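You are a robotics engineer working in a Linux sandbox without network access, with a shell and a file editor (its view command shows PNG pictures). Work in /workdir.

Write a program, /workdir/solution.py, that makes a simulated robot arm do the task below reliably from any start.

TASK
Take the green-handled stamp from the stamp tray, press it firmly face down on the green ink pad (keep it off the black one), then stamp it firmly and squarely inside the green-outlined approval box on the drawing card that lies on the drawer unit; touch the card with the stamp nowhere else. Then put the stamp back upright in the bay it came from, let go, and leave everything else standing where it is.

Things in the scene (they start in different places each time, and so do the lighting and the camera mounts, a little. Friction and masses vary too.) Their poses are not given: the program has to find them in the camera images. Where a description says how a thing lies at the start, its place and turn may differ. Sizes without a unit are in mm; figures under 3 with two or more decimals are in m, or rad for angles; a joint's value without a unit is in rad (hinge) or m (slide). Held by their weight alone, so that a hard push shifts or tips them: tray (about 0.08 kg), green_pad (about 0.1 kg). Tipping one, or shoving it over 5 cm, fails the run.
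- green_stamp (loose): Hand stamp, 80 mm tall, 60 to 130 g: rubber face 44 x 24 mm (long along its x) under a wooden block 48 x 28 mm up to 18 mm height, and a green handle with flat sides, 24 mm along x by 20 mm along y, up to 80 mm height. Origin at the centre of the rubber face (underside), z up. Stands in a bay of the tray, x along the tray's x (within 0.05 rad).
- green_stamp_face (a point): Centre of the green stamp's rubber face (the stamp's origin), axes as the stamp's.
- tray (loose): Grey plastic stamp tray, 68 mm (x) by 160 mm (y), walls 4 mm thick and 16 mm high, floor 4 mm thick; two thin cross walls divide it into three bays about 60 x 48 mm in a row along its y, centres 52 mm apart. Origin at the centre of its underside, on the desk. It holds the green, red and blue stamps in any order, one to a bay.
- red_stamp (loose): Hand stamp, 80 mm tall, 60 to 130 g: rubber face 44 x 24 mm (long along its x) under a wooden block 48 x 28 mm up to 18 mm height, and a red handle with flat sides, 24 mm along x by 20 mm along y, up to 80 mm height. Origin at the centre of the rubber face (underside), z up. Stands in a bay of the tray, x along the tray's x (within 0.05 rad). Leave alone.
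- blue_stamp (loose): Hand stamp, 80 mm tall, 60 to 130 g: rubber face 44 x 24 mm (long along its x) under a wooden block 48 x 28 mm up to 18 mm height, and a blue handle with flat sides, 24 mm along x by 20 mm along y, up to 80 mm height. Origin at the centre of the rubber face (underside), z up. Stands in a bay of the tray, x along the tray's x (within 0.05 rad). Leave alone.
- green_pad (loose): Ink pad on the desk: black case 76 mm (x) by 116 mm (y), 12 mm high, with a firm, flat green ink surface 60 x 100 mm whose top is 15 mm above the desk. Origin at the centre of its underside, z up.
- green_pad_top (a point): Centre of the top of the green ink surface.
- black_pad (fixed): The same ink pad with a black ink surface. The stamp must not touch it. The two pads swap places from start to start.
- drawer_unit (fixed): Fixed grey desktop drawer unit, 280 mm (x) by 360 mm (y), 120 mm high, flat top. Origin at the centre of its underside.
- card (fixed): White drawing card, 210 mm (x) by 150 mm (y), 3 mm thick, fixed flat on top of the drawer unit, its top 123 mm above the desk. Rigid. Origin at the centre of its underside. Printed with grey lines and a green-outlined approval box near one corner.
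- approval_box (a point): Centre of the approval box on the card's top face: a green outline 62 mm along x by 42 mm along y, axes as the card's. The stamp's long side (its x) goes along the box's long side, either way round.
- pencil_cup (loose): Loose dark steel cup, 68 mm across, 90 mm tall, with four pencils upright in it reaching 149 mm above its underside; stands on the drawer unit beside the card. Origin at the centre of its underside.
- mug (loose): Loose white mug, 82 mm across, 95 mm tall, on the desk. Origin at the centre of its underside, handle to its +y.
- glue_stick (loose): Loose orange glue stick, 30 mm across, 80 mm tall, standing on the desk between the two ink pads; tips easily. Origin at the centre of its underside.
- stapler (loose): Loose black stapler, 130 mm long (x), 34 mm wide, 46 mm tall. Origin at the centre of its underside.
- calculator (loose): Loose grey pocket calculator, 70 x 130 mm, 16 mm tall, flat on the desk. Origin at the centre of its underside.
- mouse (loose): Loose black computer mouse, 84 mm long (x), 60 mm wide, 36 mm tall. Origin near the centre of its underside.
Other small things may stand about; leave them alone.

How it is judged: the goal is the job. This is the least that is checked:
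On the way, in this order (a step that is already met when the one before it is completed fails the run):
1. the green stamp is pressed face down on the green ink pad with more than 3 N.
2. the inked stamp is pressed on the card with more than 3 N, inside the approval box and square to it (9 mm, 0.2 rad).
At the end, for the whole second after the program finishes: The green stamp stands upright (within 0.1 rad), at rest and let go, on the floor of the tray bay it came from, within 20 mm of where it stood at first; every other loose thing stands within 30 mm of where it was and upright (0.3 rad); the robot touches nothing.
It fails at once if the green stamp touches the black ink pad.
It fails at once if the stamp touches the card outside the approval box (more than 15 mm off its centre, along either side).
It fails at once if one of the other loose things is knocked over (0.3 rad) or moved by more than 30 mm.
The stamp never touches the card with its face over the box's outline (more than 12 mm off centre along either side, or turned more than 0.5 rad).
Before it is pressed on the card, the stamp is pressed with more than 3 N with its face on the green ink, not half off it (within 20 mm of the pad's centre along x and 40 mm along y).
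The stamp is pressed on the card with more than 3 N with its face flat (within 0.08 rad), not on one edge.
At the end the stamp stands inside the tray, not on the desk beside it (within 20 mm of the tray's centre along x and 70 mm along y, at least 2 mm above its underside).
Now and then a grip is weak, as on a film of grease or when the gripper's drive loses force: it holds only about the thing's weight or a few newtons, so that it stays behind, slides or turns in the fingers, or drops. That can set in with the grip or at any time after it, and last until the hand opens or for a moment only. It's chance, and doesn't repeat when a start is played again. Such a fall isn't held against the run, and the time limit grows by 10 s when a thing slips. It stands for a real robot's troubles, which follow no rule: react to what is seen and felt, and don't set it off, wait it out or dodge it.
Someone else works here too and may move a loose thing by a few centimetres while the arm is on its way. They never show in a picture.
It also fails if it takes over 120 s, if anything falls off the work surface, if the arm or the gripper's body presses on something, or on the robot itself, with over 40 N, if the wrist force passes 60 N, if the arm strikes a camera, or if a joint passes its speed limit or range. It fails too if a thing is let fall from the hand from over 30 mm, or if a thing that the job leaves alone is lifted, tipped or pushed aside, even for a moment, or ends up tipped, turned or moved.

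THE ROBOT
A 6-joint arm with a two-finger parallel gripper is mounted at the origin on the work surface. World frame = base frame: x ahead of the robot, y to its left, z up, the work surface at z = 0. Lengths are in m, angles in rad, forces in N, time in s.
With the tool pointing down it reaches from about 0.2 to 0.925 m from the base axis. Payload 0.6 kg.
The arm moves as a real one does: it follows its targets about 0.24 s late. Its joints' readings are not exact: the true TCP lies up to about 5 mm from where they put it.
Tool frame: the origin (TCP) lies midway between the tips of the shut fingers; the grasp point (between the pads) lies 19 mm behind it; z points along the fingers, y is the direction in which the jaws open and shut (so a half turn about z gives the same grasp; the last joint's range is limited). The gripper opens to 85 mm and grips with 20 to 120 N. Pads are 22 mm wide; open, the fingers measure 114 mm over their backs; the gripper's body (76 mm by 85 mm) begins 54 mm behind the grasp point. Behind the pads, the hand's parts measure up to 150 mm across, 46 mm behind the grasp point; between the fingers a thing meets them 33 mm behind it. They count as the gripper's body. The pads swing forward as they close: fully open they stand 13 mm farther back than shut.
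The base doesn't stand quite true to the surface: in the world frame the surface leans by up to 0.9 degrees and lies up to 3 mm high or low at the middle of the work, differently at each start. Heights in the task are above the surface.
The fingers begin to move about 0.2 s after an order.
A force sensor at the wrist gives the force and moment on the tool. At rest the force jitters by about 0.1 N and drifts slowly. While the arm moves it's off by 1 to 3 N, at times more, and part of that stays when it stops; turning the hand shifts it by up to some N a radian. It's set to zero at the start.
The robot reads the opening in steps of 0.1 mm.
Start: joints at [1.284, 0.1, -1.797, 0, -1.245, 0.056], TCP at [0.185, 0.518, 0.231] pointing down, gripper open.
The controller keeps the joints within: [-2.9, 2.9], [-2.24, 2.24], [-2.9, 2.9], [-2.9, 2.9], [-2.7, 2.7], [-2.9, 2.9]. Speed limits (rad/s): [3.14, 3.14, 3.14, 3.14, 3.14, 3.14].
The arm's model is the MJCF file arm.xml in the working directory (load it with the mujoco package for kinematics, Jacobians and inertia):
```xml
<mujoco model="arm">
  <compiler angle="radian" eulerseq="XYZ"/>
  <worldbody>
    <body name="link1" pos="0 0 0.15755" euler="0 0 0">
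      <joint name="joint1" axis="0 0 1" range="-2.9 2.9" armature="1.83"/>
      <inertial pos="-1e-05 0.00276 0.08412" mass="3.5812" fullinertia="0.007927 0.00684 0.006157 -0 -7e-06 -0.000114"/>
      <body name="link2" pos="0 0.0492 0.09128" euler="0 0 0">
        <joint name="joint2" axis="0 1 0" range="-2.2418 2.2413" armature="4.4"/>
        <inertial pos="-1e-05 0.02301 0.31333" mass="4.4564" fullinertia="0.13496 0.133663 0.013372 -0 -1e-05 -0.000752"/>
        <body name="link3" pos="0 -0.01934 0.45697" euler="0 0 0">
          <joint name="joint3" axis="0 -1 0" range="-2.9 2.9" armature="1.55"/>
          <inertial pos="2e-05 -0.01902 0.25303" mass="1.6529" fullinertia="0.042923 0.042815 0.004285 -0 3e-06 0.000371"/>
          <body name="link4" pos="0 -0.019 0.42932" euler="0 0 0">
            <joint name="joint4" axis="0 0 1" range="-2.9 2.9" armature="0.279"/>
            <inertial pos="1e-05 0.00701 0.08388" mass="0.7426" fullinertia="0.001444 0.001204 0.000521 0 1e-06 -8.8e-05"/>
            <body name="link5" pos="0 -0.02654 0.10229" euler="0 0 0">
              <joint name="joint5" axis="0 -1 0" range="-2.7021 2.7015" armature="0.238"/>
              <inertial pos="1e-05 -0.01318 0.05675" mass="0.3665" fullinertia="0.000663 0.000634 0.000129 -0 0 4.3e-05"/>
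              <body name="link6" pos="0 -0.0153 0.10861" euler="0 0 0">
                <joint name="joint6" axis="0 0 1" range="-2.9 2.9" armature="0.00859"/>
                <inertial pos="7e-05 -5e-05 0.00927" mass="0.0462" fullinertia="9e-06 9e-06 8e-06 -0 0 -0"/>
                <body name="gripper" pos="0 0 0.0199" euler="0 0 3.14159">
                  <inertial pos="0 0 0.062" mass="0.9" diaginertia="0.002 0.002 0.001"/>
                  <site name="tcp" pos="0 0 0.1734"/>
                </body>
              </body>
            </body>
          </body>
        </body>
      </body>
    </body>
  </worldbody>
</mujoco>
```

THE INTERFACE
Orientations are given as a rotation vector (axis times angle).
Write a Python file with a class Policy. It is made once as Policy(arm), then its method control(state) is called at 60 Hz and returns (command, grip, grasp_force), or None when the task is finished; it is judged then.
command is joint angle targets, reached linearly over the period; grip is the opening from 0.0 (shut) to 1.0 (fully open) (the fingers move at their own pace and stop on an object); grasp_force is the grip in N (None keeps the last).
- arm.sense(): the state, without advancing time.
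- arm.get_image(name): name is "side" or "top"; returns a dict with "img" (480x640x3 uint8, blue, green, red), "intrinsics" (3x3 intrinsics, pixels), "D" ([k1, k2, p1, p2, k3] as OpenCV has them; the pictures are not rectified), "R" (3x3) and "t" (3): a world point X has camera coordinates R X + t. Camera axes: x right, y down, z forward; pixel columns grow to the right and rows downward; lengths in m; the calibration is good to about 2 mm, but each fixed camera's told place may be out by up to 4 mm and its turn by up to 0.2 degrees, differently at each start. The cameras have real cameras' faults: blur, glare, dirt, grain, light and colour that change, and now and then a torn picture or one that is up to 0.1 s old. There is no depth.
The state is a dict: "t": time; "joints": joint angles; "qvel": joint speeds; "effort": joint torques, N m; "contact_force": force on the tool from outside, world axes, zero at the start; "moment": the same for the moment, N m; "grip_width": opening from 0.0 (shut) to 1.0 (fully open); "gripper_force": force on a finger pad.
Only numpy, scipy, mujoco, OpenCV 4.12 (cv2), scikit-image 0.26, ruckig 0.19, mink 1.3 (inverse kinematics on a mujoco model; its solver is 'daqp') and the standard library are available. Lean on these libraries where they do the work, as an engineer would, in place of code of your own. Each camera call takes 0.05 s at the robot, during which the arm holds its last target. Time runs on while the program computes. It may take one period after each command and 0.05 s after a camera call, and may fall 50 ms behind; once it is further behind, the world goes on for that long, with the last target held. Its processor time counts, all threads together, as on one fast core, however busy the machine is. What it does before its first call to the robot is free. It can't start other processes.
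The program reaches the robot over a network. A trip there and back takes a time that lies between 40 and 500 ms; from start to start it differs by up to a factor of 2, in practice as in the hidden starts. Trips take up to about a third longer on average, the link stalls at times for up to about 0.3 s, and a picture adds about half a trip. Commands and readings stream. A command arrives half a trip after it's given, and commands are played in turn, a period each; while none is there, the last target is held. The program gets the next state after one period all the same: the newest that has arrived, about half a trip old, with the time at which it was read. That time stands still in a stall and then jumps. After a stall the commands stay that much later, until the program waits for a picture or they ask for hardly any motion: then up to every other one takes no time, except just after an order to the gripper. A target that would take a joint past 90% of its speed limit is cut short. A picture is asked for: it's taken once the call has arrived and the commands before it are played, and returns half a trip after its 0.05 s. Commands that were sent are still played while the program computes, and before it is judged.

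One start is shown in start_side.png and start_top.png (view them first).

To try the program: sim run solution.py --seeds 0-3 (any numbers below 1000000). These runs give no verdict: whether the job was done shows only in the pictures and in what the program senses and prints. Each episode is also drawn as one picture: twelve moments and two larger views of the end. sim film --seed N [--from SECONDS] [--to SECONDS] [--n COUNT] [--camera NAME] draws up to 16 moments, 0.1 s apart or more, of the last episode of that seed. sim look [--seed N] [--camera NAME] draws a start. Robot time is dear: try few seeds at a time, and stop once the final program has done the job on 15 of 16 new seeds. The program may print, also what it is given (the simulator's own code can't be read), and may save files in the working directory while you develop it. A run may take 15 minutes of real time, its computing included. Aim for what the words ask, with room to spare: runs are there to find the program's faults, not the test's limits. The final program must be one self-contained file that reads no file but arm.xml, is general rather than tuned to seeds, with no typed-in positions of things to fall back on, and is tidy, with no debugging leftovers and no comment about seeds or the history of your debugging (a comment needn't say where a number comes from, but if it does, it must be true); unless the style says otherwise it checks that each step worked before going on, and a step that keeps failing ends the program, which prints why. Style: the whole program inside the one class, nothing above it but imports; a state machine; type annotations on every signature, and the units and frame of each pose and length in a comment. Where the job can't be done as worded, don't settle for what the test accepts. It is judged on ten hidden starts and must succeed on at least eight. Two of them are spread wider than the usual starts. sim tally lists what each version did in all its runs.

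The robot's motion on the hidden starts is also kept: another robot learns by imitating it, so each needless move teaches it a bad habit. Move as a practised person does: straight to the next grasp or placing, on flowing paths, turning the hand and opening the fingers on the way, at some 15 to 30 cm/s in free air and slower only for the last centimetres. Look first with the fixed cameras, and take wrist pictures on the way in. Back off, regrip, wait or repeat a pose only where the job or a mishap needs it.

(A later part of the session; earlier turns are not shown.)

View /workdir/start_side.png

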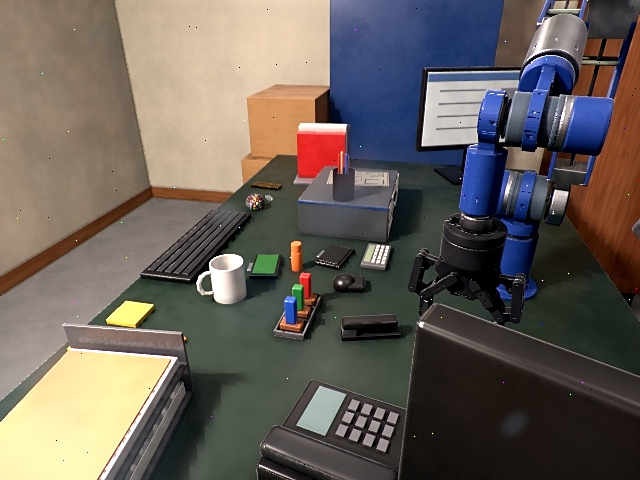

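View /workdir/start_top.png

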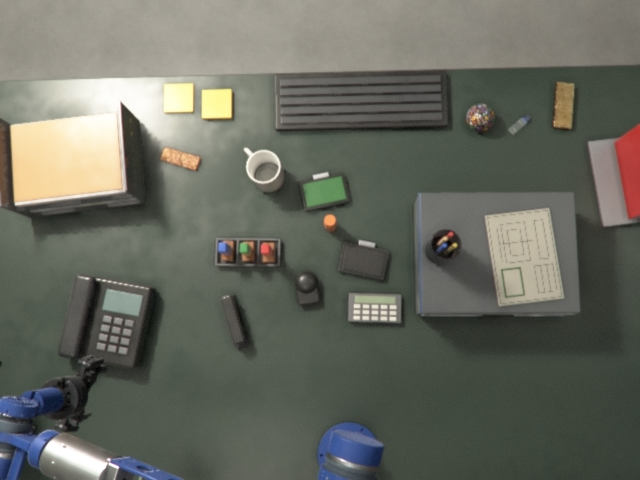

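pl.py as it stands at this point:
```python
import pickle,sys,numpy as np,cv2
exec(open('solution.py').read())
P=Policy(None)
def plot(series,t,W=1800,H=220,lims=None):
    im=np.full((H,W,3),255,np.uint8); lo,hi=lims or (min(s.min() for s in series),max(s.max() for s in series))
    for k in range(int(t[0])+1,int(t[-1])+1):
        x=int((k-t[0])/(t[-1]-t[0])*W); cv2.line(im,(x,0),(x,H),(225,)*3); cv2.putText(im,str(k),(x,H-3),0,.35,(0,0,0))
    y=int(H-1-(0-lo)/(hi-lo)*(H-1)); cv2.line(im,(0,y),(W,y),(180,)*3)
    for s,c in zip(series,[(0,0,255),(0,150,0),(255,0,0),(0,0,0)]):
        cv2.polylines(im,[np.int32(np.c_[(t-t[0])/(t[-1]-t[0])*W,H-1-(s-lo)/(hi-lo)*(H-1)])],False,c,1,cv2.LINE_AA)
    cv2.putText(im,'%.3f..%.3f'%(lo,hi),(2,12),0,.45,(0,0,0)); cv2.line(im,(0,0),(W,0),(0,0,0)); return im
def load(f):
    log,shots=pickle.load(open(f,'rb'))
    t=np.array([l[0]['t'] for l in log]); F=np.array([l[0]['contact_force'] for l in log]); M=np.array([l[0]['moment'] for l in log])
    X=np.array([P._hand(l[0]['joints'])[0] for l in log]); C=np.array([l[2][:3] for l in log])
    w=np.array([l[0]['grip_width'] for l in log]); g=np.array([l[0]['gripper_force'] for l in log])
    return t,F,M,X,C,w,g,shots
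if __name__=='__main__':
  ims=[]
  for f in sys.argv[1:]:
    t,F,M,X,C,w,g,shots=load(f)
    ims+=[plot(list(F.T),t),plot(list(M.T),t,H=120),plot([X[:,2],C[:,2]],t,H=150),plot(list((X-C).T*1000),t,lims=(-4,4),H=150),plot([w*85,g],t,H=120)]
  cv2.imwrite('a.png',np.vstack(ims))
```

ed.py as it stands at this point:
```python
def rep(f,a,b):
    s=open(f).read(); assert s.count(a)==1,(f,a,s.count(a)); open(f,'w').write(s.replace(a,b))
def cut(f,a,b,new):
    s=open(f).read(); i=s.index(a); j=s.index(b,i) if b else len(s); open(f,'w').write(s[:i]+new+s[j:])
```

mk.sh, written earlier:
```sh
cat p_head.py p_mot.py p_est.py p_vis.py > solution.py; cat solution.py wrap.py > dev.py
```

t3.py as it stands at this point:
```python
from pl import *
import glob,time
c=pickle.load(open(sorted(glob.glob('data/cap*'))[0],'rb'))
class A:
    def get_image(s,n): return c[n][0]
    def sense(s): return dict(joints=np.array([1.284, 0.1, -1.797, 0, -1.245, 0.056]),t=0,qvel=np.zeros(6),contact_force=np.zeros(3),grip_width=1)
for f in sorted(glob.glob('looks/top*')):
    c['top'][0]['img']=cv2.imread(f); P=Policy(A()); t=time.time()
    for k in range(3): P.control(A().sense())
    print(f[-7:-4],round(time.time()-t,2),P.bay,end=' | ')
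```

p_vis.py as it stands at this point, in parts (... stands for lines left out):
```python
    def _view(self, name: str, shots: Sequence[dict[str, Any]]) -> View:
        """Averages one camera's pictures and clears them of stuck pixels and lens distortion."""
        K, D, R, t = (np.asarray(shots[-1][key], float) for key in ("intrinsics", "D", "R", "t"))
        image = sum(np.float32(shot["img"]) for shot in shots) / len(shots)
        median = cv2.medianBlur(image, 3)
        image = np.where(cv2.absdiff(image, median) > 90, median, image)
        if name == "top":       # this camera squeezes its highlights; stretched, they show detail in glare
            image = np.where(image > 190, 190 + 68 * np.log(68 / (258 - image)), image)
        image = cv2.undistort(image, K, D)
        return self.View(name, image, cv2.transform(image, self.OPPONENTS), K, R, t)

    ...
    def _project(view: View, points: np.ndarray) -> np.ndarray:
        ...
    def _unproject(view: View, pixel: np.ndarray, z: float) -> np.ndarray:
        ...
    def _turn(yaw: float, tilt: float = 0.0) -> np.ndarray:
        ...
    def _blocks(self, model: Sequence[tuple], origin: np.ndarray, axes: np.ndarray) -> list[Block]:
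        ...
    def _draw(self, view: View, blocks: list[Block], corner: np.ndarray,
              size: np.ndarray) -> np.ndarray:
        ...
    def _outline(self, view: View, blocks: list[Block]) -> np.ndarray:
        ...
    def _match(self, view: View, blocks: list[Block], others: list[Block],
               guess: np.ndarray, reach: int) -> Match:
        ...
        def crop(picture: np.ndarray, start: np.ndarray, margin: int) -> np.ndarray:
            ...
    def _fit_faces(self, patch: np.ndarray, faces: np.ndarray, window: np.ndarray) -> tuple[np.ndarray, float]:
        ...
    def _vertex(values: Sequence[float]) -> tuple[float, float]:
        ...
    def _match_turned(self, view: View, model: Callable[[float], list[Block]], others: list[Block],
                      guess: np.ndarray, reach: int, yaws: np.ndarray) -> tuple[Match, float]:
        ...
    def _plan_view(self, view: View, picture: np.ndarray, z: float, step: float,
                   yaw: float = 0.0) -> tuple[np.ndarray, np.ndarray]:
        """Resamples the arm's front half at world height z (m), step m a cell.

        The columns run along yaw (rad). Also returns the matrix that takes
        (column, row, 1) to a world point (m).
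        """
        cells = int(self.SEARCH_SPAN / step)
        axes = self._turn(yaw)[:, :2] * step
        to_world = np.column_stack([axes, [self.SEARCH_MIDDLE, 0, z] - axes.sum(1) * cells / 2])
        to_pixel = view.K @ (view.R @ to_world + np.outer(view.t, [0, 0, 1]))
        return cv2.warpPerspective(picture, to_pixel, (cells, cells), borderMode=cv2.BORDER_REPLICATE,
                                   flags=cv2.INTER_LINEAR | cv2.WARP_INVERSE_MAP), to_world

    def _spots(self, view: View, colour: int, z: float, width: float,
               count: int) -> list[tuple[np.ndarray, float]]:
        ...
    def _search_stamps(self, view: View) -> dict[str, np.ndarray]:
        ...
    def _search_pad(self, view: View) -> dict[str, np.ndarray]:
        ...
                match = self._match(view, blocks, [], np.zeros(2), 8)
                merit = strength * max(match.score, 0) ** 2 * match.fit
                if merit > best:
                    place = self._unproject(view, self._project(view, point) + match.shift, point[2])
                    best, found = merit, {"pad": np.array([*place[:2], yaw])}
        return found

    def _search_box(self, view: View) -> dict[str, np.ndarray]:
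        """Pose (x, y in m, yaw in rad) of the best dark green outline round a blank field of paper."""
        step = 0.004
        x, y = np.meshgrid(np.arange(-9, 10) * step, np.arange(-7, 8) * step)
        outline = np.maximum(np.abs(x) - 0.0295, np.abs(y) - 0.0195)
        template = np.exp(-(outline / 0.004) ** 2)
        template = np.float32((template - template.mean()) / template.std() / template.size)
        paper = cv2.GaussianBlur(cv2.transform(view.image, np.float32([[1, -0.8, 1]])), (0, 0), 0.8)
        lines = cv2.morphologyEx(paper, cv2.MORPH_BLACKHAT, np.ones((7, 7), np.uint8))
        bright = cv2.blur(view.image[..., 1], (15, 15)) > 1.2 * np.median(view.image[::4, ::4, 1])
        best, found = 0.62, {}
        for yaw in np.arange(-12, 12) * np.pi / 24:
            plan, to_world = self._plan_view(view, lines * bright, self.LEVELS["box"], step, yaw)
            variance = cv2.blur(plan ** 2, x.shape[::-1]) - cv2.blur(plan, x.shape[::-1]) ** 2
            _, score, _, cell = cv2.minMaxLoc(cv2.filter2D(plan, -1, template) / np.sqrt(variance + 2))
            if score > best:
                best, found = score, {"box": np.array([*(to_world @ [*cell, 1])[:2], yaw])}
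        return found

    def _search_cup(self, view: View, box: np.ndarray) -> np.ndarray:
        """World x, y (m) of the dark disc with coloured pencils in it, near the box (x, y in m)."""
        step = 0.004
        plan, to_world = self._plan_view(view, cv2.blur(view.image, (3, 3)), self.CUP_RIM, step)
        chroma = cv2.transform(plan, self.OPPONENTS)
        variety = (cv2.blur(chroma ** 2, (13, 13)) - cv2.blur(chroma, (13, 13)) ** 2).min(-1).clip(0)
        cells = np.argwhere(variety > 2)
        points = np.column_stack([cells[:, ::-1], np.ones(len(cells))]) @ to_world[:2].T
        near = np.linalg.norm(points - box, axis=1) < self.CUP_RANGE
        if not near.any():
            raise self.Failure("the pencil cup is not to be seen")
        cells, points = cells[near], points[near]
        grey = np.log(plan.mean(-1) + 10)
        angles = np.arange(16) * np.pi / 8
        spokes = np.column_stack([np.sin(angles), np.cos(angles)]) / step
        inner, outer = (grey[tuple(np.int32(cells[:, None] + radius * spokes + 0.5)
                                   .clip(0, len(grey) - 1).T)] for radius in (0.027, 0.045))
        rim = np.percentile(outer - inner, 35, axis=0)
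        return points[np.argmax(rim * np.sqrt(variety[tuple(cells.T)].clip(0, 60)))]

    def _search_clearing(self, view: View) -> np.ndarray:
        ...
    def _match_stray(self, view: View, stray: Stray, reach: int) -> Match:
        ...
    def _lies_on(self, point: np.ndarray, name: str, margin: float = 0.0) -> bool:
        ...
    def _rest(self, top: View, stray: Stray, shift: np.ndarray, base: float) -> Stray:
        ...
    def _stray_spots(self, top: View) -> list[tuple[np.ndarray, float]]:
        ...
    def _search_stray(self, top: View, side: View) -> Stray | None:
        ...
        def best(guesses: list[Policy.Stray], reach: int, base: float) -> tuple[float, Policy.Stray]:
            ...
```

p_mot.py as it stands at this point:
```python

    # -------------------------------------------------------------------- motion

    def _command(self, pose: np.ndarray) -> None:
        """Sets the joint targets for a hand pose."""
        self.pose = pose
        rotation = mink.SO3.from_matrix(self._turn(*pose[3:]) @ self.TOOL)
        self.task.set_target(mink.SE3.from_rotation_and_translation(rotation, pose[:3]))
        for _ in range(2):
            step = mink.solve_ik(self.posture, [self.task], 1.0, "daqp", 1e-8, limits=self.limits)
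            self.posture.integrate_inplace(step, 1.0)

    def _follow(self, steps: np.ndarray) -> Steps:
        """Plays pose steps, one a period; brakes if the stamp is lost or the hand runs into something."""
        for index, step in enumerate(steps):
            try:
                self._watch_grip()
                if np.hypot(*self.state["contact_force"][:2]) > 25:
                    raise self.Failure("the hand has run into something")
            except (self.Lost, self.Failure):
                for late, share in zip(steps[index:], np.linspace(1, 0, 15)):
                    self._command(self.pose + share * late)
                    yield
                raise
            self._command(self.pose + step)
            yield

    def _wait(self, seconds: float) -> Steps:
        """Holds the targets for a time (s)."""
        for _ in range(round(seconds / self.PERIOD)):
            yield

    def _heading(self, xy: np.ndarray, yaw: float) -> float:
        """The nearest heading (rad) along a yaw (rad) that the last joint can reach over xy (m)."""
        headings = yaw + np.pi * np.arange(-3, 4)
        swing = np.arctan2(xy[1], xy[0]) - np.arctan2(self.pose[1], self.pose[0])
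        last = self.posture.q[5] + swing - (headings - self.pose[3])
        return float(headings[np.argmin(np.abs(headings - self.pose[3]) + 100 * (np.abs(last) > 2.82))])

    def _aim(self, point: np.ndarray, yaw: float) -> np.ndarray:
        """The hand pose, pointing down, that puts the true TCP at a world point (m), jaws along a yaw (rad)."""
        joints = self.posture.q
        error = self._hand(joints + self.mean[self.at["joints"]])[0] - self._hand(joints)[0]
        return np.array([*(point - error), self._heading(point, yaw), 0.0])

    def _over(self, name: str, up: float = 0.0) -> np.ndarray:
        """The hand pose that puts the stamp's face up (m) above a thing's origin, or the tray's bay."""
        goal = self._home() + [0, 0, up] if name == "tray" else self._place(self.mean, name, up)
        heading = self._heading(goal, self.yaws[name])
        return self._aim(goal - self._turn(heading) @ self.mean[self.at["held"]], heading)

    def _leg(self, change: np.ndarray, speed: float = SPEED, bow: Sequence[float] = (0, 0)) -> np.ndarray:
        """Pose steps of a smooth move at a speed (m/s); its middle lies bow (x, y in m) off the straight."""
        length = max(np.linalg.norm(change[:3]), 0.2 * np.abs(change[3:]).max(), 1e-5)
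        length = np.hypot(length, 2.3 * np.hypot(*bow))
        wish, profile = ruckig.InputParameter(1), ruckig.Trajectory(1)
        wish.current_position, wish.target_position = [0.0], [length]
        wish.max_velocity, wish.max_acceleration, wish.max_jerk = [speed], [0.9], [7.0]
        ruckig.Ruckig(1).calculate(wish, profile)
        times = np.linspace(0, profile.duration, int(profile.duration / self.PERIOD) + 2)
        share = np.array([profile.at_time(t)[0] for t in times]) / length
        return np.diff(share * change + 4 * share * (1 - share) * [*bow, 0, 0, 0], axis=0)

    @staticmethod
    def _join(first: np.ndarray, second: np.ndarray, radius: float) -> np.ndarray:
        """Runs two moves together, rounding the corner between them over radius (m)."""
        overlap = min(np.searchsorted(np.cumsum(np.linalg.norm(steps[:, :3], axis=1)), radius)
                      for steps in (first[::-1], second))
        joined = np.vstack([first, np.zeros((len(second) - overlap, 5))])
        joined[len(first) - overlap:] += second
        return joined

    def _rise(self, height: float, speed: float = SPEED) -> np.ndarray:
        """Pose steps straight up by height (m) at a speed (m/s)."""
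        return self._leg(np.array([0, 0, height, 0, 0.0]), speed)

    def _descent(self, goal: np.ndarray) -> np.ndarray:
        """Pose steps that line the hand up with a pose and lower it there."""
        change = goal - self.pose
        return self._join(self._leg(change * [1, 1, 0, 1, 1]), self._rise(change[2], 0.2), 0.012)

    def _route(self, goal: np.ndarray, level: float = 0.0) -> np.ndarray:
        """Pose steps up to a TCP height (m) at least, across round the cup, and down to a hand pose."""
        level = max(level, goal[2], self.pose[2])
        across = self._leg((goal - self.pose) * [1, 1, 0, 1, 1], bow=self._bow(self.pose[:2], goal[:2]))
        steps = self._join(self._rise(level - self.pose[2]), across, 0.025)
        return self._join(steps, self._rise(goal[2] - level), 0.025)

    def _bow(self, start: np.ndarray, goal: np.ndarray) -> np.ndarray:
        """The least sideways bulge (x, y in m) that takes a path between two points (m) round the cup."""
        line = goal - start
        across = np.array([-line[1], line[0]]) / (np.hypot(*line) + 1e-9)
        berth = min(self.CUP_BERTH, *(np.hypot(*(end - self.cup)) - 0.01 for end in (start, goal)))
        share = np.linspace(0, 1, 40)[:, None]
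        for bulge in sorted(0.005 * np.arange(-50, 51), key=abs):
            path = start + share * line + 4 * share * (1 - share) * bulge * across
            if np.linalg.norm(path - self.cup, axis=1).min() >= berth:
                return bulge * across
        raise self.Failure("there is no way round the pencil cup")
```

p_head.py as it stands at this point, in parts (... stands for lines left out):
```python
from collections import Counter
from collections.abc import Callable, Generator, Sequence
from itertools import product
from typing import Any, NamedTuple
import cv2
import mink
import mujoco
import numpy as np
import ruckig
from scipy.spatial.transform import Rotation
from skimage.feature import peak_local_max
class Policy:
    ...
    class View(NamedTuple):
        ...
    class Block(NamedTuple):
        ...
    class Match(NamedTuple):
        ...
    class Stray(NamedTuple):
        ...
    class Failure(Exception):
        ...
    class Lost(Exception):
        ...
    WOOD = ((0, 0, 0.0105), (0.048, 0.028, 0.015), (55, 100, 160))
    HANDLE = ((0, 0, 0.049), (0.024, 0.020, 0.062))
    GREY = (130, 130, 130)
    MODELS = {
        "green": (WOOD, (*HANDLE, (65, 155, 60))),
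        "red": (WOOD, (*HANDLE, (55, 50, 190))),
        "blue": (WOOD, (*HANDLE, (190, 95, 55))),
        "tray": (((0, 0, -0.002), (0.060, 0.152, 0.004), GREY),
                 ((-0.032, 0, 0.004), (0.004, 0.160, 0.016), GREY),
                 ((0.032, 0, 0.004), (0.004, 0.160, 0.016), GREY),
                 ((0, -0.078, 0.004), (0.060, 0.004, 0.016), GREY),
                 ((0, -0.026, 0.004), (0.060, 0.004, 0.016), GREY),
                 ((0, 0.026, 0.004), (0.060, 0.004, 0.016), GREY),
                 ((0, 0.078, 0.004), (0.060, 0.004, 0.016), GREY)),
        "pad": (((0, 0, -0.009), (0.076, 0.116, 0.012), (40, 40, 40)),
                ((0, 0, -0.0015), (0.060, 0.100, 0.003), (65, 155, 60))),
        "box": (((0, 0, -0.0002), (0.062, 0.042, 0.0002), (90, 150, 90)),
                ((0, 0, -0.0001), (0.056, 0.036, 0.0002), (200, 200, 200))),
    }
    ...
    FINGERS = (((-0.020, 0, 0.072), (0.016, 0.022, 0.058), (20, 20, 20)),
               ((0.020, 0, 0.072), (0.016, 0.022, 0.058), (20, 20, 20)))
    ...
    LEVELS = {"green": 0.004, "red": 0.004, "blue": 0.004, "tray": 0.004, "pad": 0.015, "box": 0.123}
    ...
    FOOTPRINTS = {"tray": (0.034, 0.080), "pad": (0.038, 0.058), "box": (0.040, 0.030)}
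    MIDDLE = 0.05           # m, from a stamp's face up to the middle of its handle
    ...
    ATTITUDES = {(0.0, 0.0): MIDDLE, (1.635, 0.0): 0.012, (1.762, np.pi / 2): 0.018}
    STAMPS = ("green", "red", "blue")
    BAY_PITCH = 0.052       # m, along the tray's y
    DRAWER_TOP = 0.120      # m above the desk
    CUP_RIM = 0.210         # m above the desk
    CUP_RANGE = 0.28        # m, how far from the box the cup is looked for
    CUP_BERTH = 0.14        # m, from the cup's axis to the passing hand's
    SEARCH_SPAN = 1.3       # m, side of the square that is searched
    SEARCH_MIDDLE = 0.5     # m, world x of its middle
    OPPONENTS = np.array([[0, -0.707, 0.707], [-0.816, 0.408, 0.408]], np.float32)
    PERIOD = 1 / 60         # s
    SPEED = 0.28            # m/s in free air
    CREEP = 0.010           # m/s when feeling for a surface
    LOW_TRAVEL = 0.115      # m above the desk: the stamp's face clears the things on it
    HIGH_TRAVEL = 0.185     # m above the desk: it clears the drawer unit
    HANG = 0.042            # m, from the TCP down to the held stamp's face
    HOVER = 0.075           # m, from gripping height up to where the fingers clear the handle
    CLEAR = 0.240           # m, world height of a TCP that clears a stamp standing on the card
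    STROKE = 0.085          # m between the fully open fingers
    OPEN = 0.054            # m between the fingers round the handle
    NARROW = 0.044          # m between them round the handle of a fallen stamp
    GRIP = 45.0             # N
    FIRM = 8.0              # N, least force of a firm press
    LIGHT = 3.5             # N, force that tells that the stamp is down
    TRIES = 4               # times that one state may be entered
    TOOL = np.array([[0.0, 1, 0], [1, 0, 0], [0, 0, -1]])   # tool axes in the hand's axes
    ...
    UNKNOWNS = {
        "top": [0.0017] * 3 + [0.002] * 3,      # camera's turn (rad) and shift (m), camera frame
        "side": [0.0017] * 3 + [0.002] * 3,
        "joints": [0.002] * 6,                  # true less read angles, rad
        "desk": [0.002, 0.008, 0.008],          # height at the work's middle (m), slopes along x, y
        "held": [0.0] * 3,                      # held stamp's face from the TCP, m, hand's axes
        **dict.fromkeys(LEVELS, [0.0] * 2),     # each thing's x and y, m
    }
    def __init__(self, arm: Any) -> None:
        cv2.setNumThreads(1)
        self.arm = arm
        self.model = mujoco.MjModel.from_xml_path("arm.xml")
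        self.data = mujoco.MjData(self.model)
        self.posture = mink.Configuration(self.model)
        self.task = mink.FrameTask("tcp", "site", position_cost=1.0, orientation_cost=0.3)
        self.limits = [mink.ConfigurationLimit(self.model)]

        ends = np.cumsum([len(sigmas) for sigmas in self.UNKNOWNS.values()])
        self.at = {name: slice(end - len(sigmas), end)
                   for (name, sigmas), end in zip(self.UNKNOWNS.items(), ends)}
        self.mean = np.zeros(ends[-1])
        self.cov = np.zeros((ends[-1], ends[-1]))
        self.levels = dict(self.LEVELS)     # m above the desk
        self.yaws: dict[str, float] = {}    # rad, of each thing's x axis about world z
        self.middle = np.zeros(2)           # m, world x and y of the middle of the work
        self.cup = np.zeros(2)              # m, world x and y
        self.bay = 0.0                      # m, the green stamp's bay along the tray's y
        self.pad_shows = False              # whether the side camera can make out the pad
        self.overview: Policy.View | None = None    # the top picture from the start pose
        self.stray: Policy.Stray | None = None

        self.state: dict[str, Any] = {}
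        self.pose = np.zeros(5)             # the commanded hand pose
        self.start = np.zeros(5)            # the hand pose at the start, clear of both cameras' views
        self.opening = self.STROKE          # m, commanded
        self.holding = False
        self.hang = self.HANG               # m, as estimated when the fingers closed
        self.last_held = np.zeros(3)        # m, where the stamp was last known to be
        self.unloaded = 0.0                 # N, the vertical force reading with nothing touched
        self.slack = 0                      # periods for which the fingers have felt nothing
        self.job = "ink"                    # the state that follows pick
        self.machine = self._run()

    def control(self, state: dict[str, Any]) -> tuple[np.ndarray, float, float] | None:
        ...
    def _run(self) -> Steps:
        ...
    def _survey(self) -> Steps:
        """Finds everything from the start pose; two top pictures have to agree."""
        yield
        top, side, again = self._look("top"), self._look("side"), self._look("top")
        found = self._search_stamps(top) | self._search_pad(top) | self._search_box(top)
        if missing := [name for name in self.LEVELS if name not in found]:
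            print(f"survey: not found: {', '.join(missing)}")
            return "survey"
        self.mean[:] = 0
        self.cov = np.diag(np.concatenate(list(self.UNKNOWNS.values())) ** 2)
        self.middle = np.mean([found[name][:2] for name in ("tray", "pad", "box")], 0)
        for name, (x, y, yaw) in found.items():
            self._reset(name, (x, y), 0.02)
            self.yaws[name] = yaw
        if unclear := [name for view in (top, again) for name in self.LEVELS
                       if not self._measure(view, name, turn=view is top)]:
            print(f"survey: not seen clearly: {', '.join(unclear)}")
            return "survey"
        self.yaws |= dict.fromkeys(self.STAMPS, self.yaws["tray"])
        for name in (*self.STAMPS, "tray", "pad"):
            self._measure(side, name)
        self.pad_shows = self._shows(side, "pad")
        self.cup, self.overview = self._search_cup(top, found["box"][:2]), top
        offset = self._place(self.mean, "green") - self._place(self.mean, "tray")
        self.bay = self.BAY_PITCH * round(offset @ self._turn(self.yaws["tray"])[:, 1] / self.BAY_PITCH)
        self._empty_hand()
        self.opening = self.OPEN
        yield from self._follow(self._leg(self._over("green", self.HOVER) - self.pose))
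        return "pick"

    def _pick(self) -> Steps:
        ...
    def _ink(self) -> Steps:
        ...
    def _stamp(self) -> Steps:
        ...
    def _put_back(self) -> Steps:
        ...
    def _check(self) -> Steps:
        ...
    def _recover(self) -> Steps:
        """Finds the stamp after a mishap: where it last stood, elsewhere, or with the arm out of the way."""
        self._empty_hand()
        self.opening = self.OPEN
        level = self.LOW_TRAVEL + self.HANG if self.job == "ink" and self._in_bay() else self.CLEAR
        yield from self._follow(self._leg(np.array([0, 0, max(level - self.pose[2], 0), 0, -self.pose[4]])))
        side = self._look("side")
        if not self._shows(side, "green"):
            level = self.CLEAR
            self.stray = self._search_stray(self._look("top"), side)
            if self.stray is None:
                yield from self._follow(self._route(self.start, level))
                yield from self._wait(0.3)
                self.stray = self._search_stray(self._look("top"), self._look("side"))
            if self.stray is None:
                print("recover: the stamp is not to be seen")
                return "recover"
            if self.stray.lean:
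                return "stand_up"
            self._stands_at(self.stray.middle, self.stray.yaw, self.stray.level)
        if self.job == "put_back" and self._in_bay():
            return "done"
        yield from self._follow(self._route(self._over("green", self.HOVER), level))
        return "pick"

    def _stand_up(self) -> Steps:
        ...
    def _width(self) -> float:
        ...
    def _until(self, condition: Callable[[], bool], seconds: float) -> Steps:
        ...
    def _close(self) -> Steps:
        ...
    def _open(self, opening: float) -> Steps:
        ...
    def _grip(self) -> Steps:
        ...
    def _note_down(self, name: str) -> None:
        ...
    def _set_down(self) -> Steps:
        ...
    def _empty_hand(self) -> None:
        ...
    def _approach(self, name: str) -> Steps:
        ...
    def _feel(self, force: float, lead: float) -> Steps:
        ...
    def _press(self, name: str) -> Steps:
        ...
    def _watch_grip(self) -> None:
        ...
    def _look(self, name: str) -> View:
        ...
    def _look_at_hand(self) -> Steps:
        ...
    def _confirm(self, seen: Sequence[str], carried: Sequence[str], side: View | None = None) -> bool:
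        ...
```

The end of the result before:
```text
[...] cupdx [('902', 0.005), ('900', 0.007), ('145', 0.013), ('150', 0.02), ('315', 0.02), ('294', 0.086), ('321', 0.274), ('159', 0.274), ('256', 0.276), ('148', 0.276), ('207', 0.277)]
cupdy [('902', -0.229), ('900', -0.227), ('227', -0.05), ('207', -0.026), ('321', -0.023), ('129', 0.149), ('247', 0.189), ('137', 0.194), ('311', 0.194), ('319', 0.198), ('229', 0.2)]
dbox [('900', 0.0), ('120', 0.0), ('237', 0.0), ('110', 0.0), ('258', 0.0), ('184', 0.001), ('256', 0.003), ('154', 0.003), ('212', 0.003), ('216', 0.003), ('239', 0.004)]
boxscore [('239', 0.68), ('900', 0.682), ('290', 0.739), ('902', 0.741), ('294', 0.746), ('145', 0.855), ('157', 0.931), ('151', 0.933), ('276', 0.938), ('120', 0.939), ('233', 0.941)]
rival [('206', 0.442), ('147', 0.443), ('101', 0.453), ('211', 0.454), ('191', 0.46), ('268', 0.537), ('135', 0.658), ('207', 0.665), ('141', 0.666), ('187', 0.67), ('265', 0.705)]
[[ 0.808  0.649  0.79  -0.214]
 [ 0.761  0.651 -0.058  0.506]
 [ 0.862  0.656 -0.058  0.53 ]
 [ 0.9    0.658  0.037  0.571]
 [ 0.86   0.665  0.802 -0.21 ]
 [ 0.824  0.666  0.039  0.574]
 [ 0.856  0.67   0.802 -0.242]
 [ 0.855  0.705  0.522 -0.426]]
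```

```bash
cd /workdir; cat > t8.py <<'E'
from pl import *
import glob
from multiprocessing import Pool
c=pickle.load(open(sorted(glob.glob('data/cap*'))[0],'rb'))['top'][0]
def one(f):
    c['img']=cv2.imread(f); P=Policy(None); v=P._view('top',[c]); b=P._search_box(v,0.6) if P._search_box.__code__.co_argcount>2 else P._search_box(v)
    if not b: return None
    b=b['box'][:2]; cup=P._search_cup(v,b); p=np.int32(P._project(v,np.array([*cup,.21])))
    im=cv2.copyMakeBorder(c['img'],50,50,50,50,0)[p[1]+50-32:p[1]+50+32,p[0]+50-32:p[0]+50+32].copy(); im=cv2.resize(im,(96,96)); cv2.putText(im,f[-7:-4],(0,10),0,.35,(0,255,255)); return im,np.hypot(*(cup-b))
if __name__=='__main__':
    R=sorted([r for r in Pool(4).map(one,sorted(glob.glob('looks/top*'))) if r],key=lambda r:r[1]); ims=[r[0] for r in R]; print(np.round([r[1] for r in R[:5]+R[-30:]],3))
    ims+=[ims[0]*0]*(-len(ims)%20); cv2.imwrite('a.png',np.vstack([np.hstack(ims[i:i+20]) for i in range(0,len(ims),20)]))
E
OMP_NUM_THREADS=1 python t8.py
```

View /workdir/a.png

```text
[0.118 0.127 0.127 0.13  0.131 0.208 0.209 0.209 0.209 0.211 0.212 0.212
 0.212 0.214 0.214 0.216 0.217 0.218 0.225 0.226 0.227 0.228 0.228 0.228
 0.231 0.237 0.252 0.26  0.262 0.267 0.274 0.276 0.277 0.278 0.279]
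```

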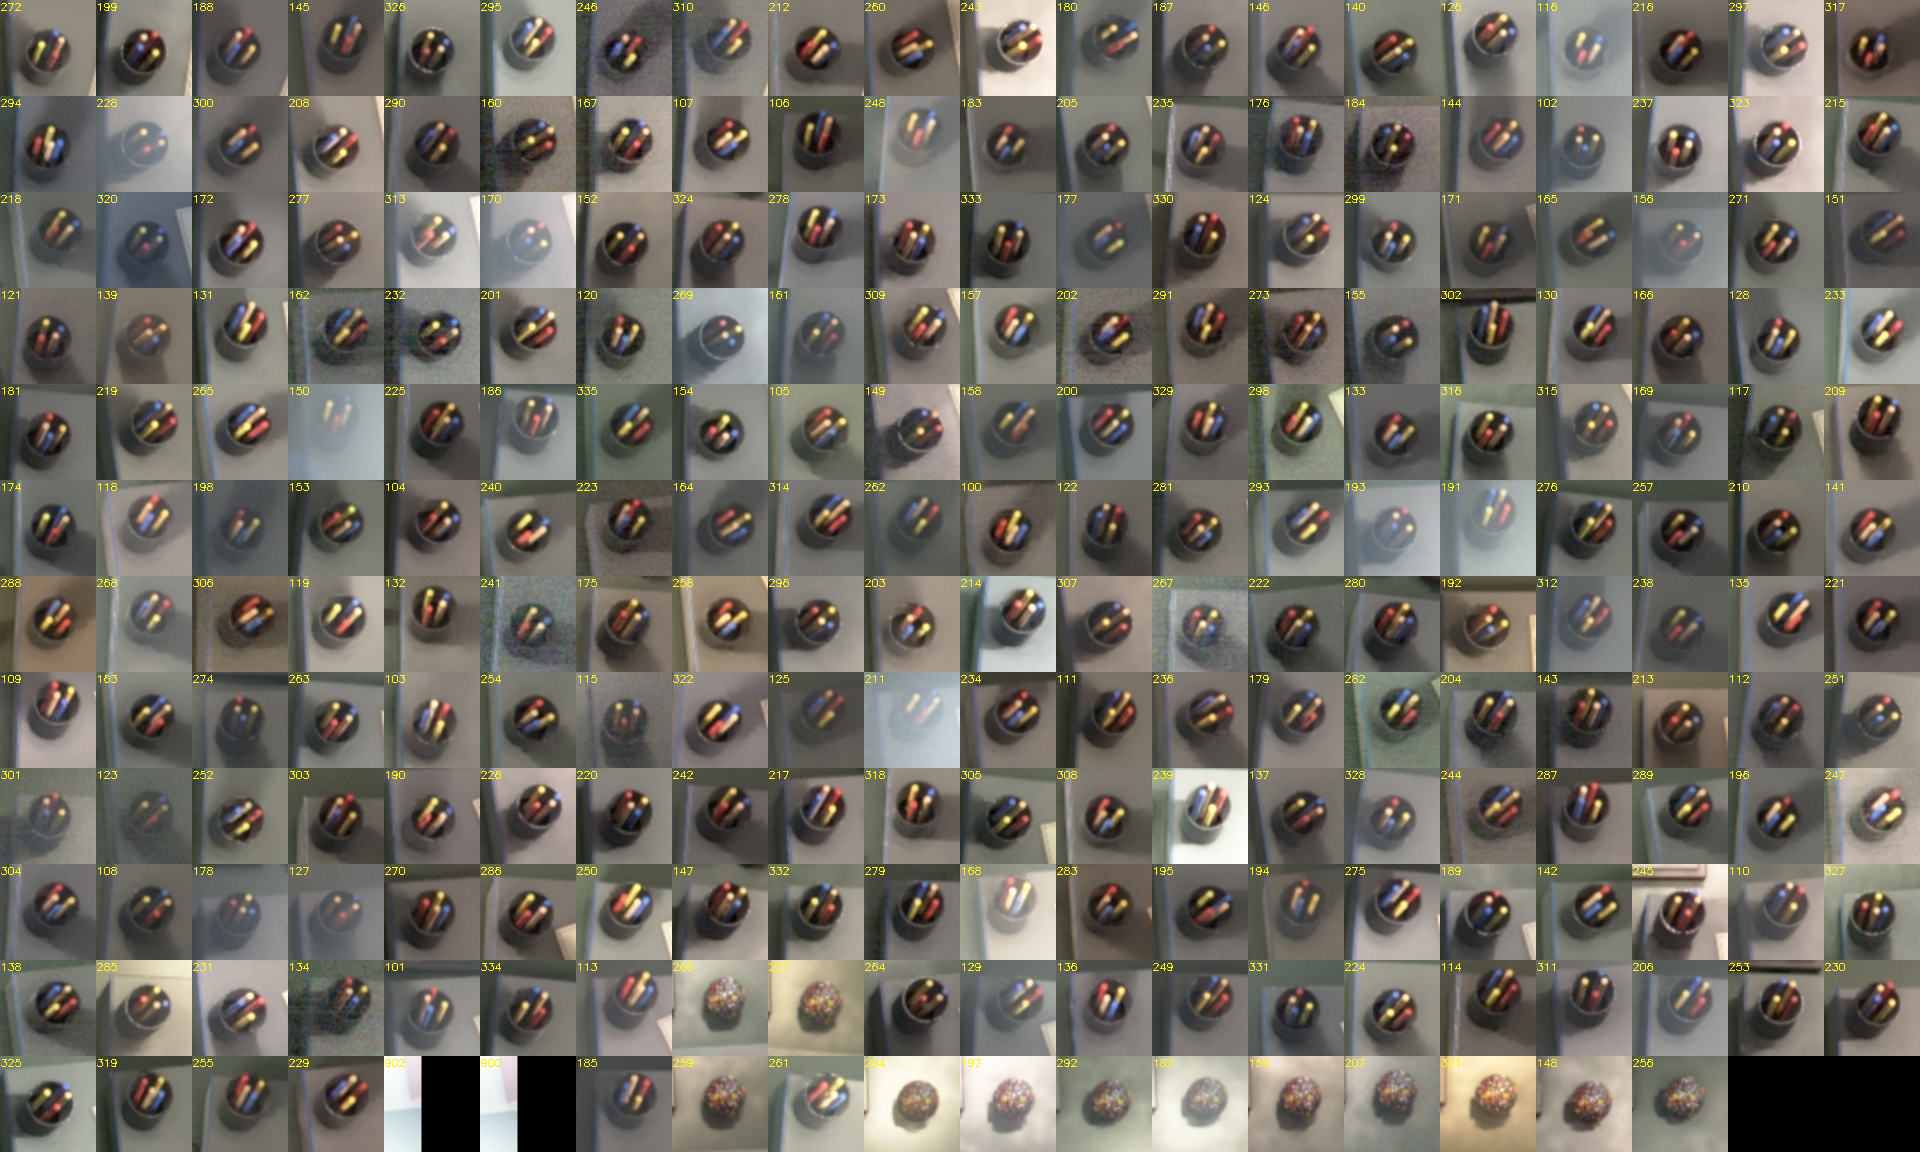

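```bash
cd /workdir; python - <<'E'
from ed import *
rep('p_vis.py','''        image = cv2.undistort(image, K, D)
''','''        maps = cv2.initUndistortRectifyMap(K, D, None, K, image.shape[1::-1], cv2.CV_32FC1)
        image = cv2.remap(image, *maps, cv2.INTER_LINEAR, borderMode=cv2.BORDER_REPLICATE)
''')
rep('p_vis.py','''        return points[np.argmax(rim * np.sqrt(variety[tuple(cells.T)].clip(0, 60)))]
''','''        merit = rim * np.sqrt(variety[tuple(cells.T)].clip(0, 100))
        best = merit.argmax()
        second = np.argmax(merit * (np.linalg.norm(points - points[best], axis=1) > 0.08))
        return points[[best, second] if merit[second] > 0.15 * merit[best] else [best]]
''')
rep('p_vis.py','''        """World x, y (m) of the dark disc with coloured pencils in it, near the box (x, y in m)."""
''','''        """World x, y (m) of the dark disc with coloured pencils near the box (x, y in m), and of any rival."""
''')
rep('p_vis.py','def _search_box(self, view: View) ->','def _search_box(self, view: View, least: float) ->')
rep('p_vis.py','best, found = 0.62, {}','best, found = least, {}')
rep('p_vis.py','''            if score > best:
                best, found = score, {"box": np.array([*(to_world @ [*cell, 1])[:2], yaw])}
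''','''            point = to_world @ [*cell, 1]
            if score > best and self._reachable(point):
                best, found = score, {"box": np.array([*point[:2], yaw])}
''')
rep('p_mot.py','''    def _heading(''','''    def _reachable(self, point: np.ndarray) -> bool:
        """Whether a world point (m) lies ahead of the base, where the hand can point down at it."""
        return bool(point[0] > 0.1 and 0.22 < np.hypot(*point[:2]) < 0.9)

    def _heading(''')
cut('p_mot.py','        berth = min(','        raise self.Failure("there is no way','''        ends = np.linalg.norm(np.array([start, goal])[:, None] - self.cups, axis=2)
        berths = np.minimum(self.CUP_BERTH, ends.min(0) - 0.01)
        closest = min(self.BASE_BERTH, np.hypot(*start), np.hypot(*goal)) - 0.001
        share = np.linspace(0, 1, 40)[:, None]
        for bulge in sorted(0.005 * np.arange(-70, 71), key=abs):
            path = start + share * line + 4 * share * (1 - share) * bulge * across
            if ((np.linalg.norm(path[:, None] - self.cups, axis=2) >= berths).all()
                    and np.linalg.norm(path, axis=1).min() >= closest):
                return bulge * across
''')
rep('p_mot.py','The least sideways bulge (x, y in m) that takes a path between two points (m) round the cup.','The least bulge (x, y in m) that takes a path between two points (m) round the cup and the base.')
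rep('p_head.py','''    SEARCH_SPAN''','''    BASE_BERTH = 0.25       # m, from the base's axis to the passing hand's
    SEARCH_SPAN''')
rep('p_head.py','self.cup = np.zeros(2)              # m, world x and y','self.cups = np.zeros((0, 2))        # m, world x and y of what may be the pencil cup')
rep('p_head.py','self.cup, self.overview','self.cups, self.overview')
rep('p_head.py','''        self.overview: ''','''        self.shots: list[dict[str, Any]] = []       # the survey's top pictures
        self.overview: ''')
rep('p_head.py','''        """Finds everything from the start pose; two top pictures have to agree."""
        yield
        top, side, again = self._look("top"), self._look("side"), self._look("top")
        found = self._search_stamps(top) | self._search_pad(top) | self._search_box(top)
''','''        """Finds everything from the start pose.

        Two sets of top pictures have to agree; each try adds a picture to both,
        which evens out grain and flicker.
        """
        yield
        self.shots.append(self.arm.get_image("top"))
        side = self._look("side")
        self.shots.append(self.arm.get_image("top"))
        top, again = self._view("top", self.shots[::2]), self._view("top", self.shots[1::2])
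        found = (self._search_stamps(top) | self._search_pad(top)
                 | self._search_box(top, 0.72 if len(self.shots) < 6 else 0.62))
''')
rep('p_head.py','''            if self.stray.lean:
''','''            if not self._reachable(self.stray.middle):
                raise self.Failure("the stamp has fallen out of reach")
            if self.stray.lean:
''')
E
sh mk.sh; sed -i 's/P._search_box(v)/P._search_box(v,.62)/; s/cup=P._search_cup(v,fo\[.box.\]\[:2\])/cup=P._search_cup(v,fo["box"][:2])[0]/' t7.py
cat > t8.py <<'E'
from pl import *
import glob
from multiprocessing import Pool
c=pickle.load(open(sorted(glob.glob('data/cap*'))[0],'rb'))['top'][0]
def one(f):
    c['img']=cv2.imread(f); P=Policy(None); v=P._view('top',[c]); b=P._search_box(v,0.6)
    if not b: return None
    b=b['box'][:2]; cups=P._search_cup(v,b); out=[]
    P.cups=cups; pad=P._search_pad(v)['pad'][:2]; tr=P._search_stamps(v)['green'][:2]
    bw=[np.hypot(*P._bow(*e)) for e in ((tr,pad),(pad,b),(b,tr))]
    for cup in cups:
        p=np.int32(P._project(v,np.array([*cup,.21])))
        im=cv2.copyMakeBorder(c['img'],90,90,90,90,0)[p[1]+90-32:p[1]+90+32,p[0]+90-32:p[0]+90+32].copy(); im=cv2.resize(im,(80,80)); cv2.putText(im,f[-7:-4],(0,10),0,.35,(0,255,255)); out.append(im)
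    return out,bw,f[-7:-4]
if __name__=='__main__':
    R=[r for r in Pool(4).map(one,sorted(glob.glob('looks/top*'))) if r]
    B=np.array([r[1] for r in R]); print(np.percentile(B,[25,50,75,90,97,100],axis=0),[(R[i][2],B[i]) for i in np.argsort(B.max(1))[-6:]])
    ims=[i for r in R if len(r[0])>1 for i in r[0]]; ims+=[ims[0]*0]*(-len(ims)%24); ims+=[r[0][0] for r in R if len(r[0])==1]
    ims+=[ims[0]*0]*(-len(ims)%24); cv2.imwrite('a.png',np.vstack([np.hstack(ims[i:i+24]) for i in range(0,len(ims),24)]))
E
OMP_NUM_THREADS=1 python t8.py;  OMP_NUM_THREADS=1 python t7.py | grep -e BAD -e ^b -e ^p
```

View /workdir/a.png

```text
BAD looks/top_900.png ['box']
BAD looks/top_903.png ['blue', 'green', 'red', 'tray', 'pad']
BAD looks/top_905.png ['blue', 'green', 'red', 'tray', 'pad']
px [('284', 0.393), ('170', 0.403), ('121', 0.406), ('270', 0.408), ('117', 0.41), ('307', 0.569), ('236', 0.731), ('101', 0.733), ('199', 0.737), ('115', 0.741), ('239', 0.744)]
py [('195', -0.125), ('293', -0.108), ('231', -0.108), ('265', -0.106), ('286', -0.105), ('332', 0.04), ('251', 0.138), ('179', 0.138), ('136', 0.16), ('138', 0.166), ('272', 0.171)]
pyaw [('238', -0.228), ('162', -0.223), ('208', -0.22), ('252', -0.218), ('286', -0.216), ('317', -0.008), ('128', 0.191), ('262', 0.194), ('184', 0.203), ('100', 0.218), ('118', 0.227)]
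bx [('192', 0.357), ('261', 0.359), ('154', 0.362), ('155', 0.367), ('213', 0.374), ('250', 0.475), ('239', 0.583), ('150', 0.586), ('302', 0.589), ('103', 0.592), ('128', 0.595)]
by [('231', -0.505), ('325', -0.464), ('195', -0.455), ('264', -0.454), ('164', -0.454), ('232', -0.36), ('237', -0.222), ('302', -0.221), ('326', -0.22), ('116', -0.215), ('317', -0.195)]
byaw [('246', -0.483), ('228', -0.449), ('214', -0.443), ('290', -0.437), ('280', -0.435), ('237', -0.018), ('137', 0.446), ('168', 0.449), ('282', 0.459), ('229', 0.482), ('315', 0.488)]
boxscore [('239', 0.68), ('900', 0.682), ('290', 0.739), ('902', 0.741), ('294', 0.746), ('145', 0.855), ('157', 0.931), ('151', 0.933), ('276', 0.938), ('120', 0.939), ('233', 0.941)]
multiprocessing.pool.RemoteTraceback: 
"""
Traceback (most recent call last):
  File "/workdir/t8.py", line 10, in one
    bw=[np.hypot(*P._bow(*e)) for e in ((tr,pad),(pad,b),(b,tr))]
                  ~~~~~~^^^^
  File "<string>", line 615, in _bow
pl.Policy.Failure: there is no way round the pencil cup
"""

The above exception was the direct cause of the following exception:

Traceback (most recent call last):
  File "/workdir/t8.py", line 16, in <module>
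    R=[r for r in Pool(4).map(one,sorted(glob.glob('looks/top*'))) if r]
                  ~~~~~~~~~~~^^^^^^^^^^^^^^^^^^^^^^^^^^^^^^^^^^^^^
pl.Policy.Failure: there is no way round the pencil cup
```

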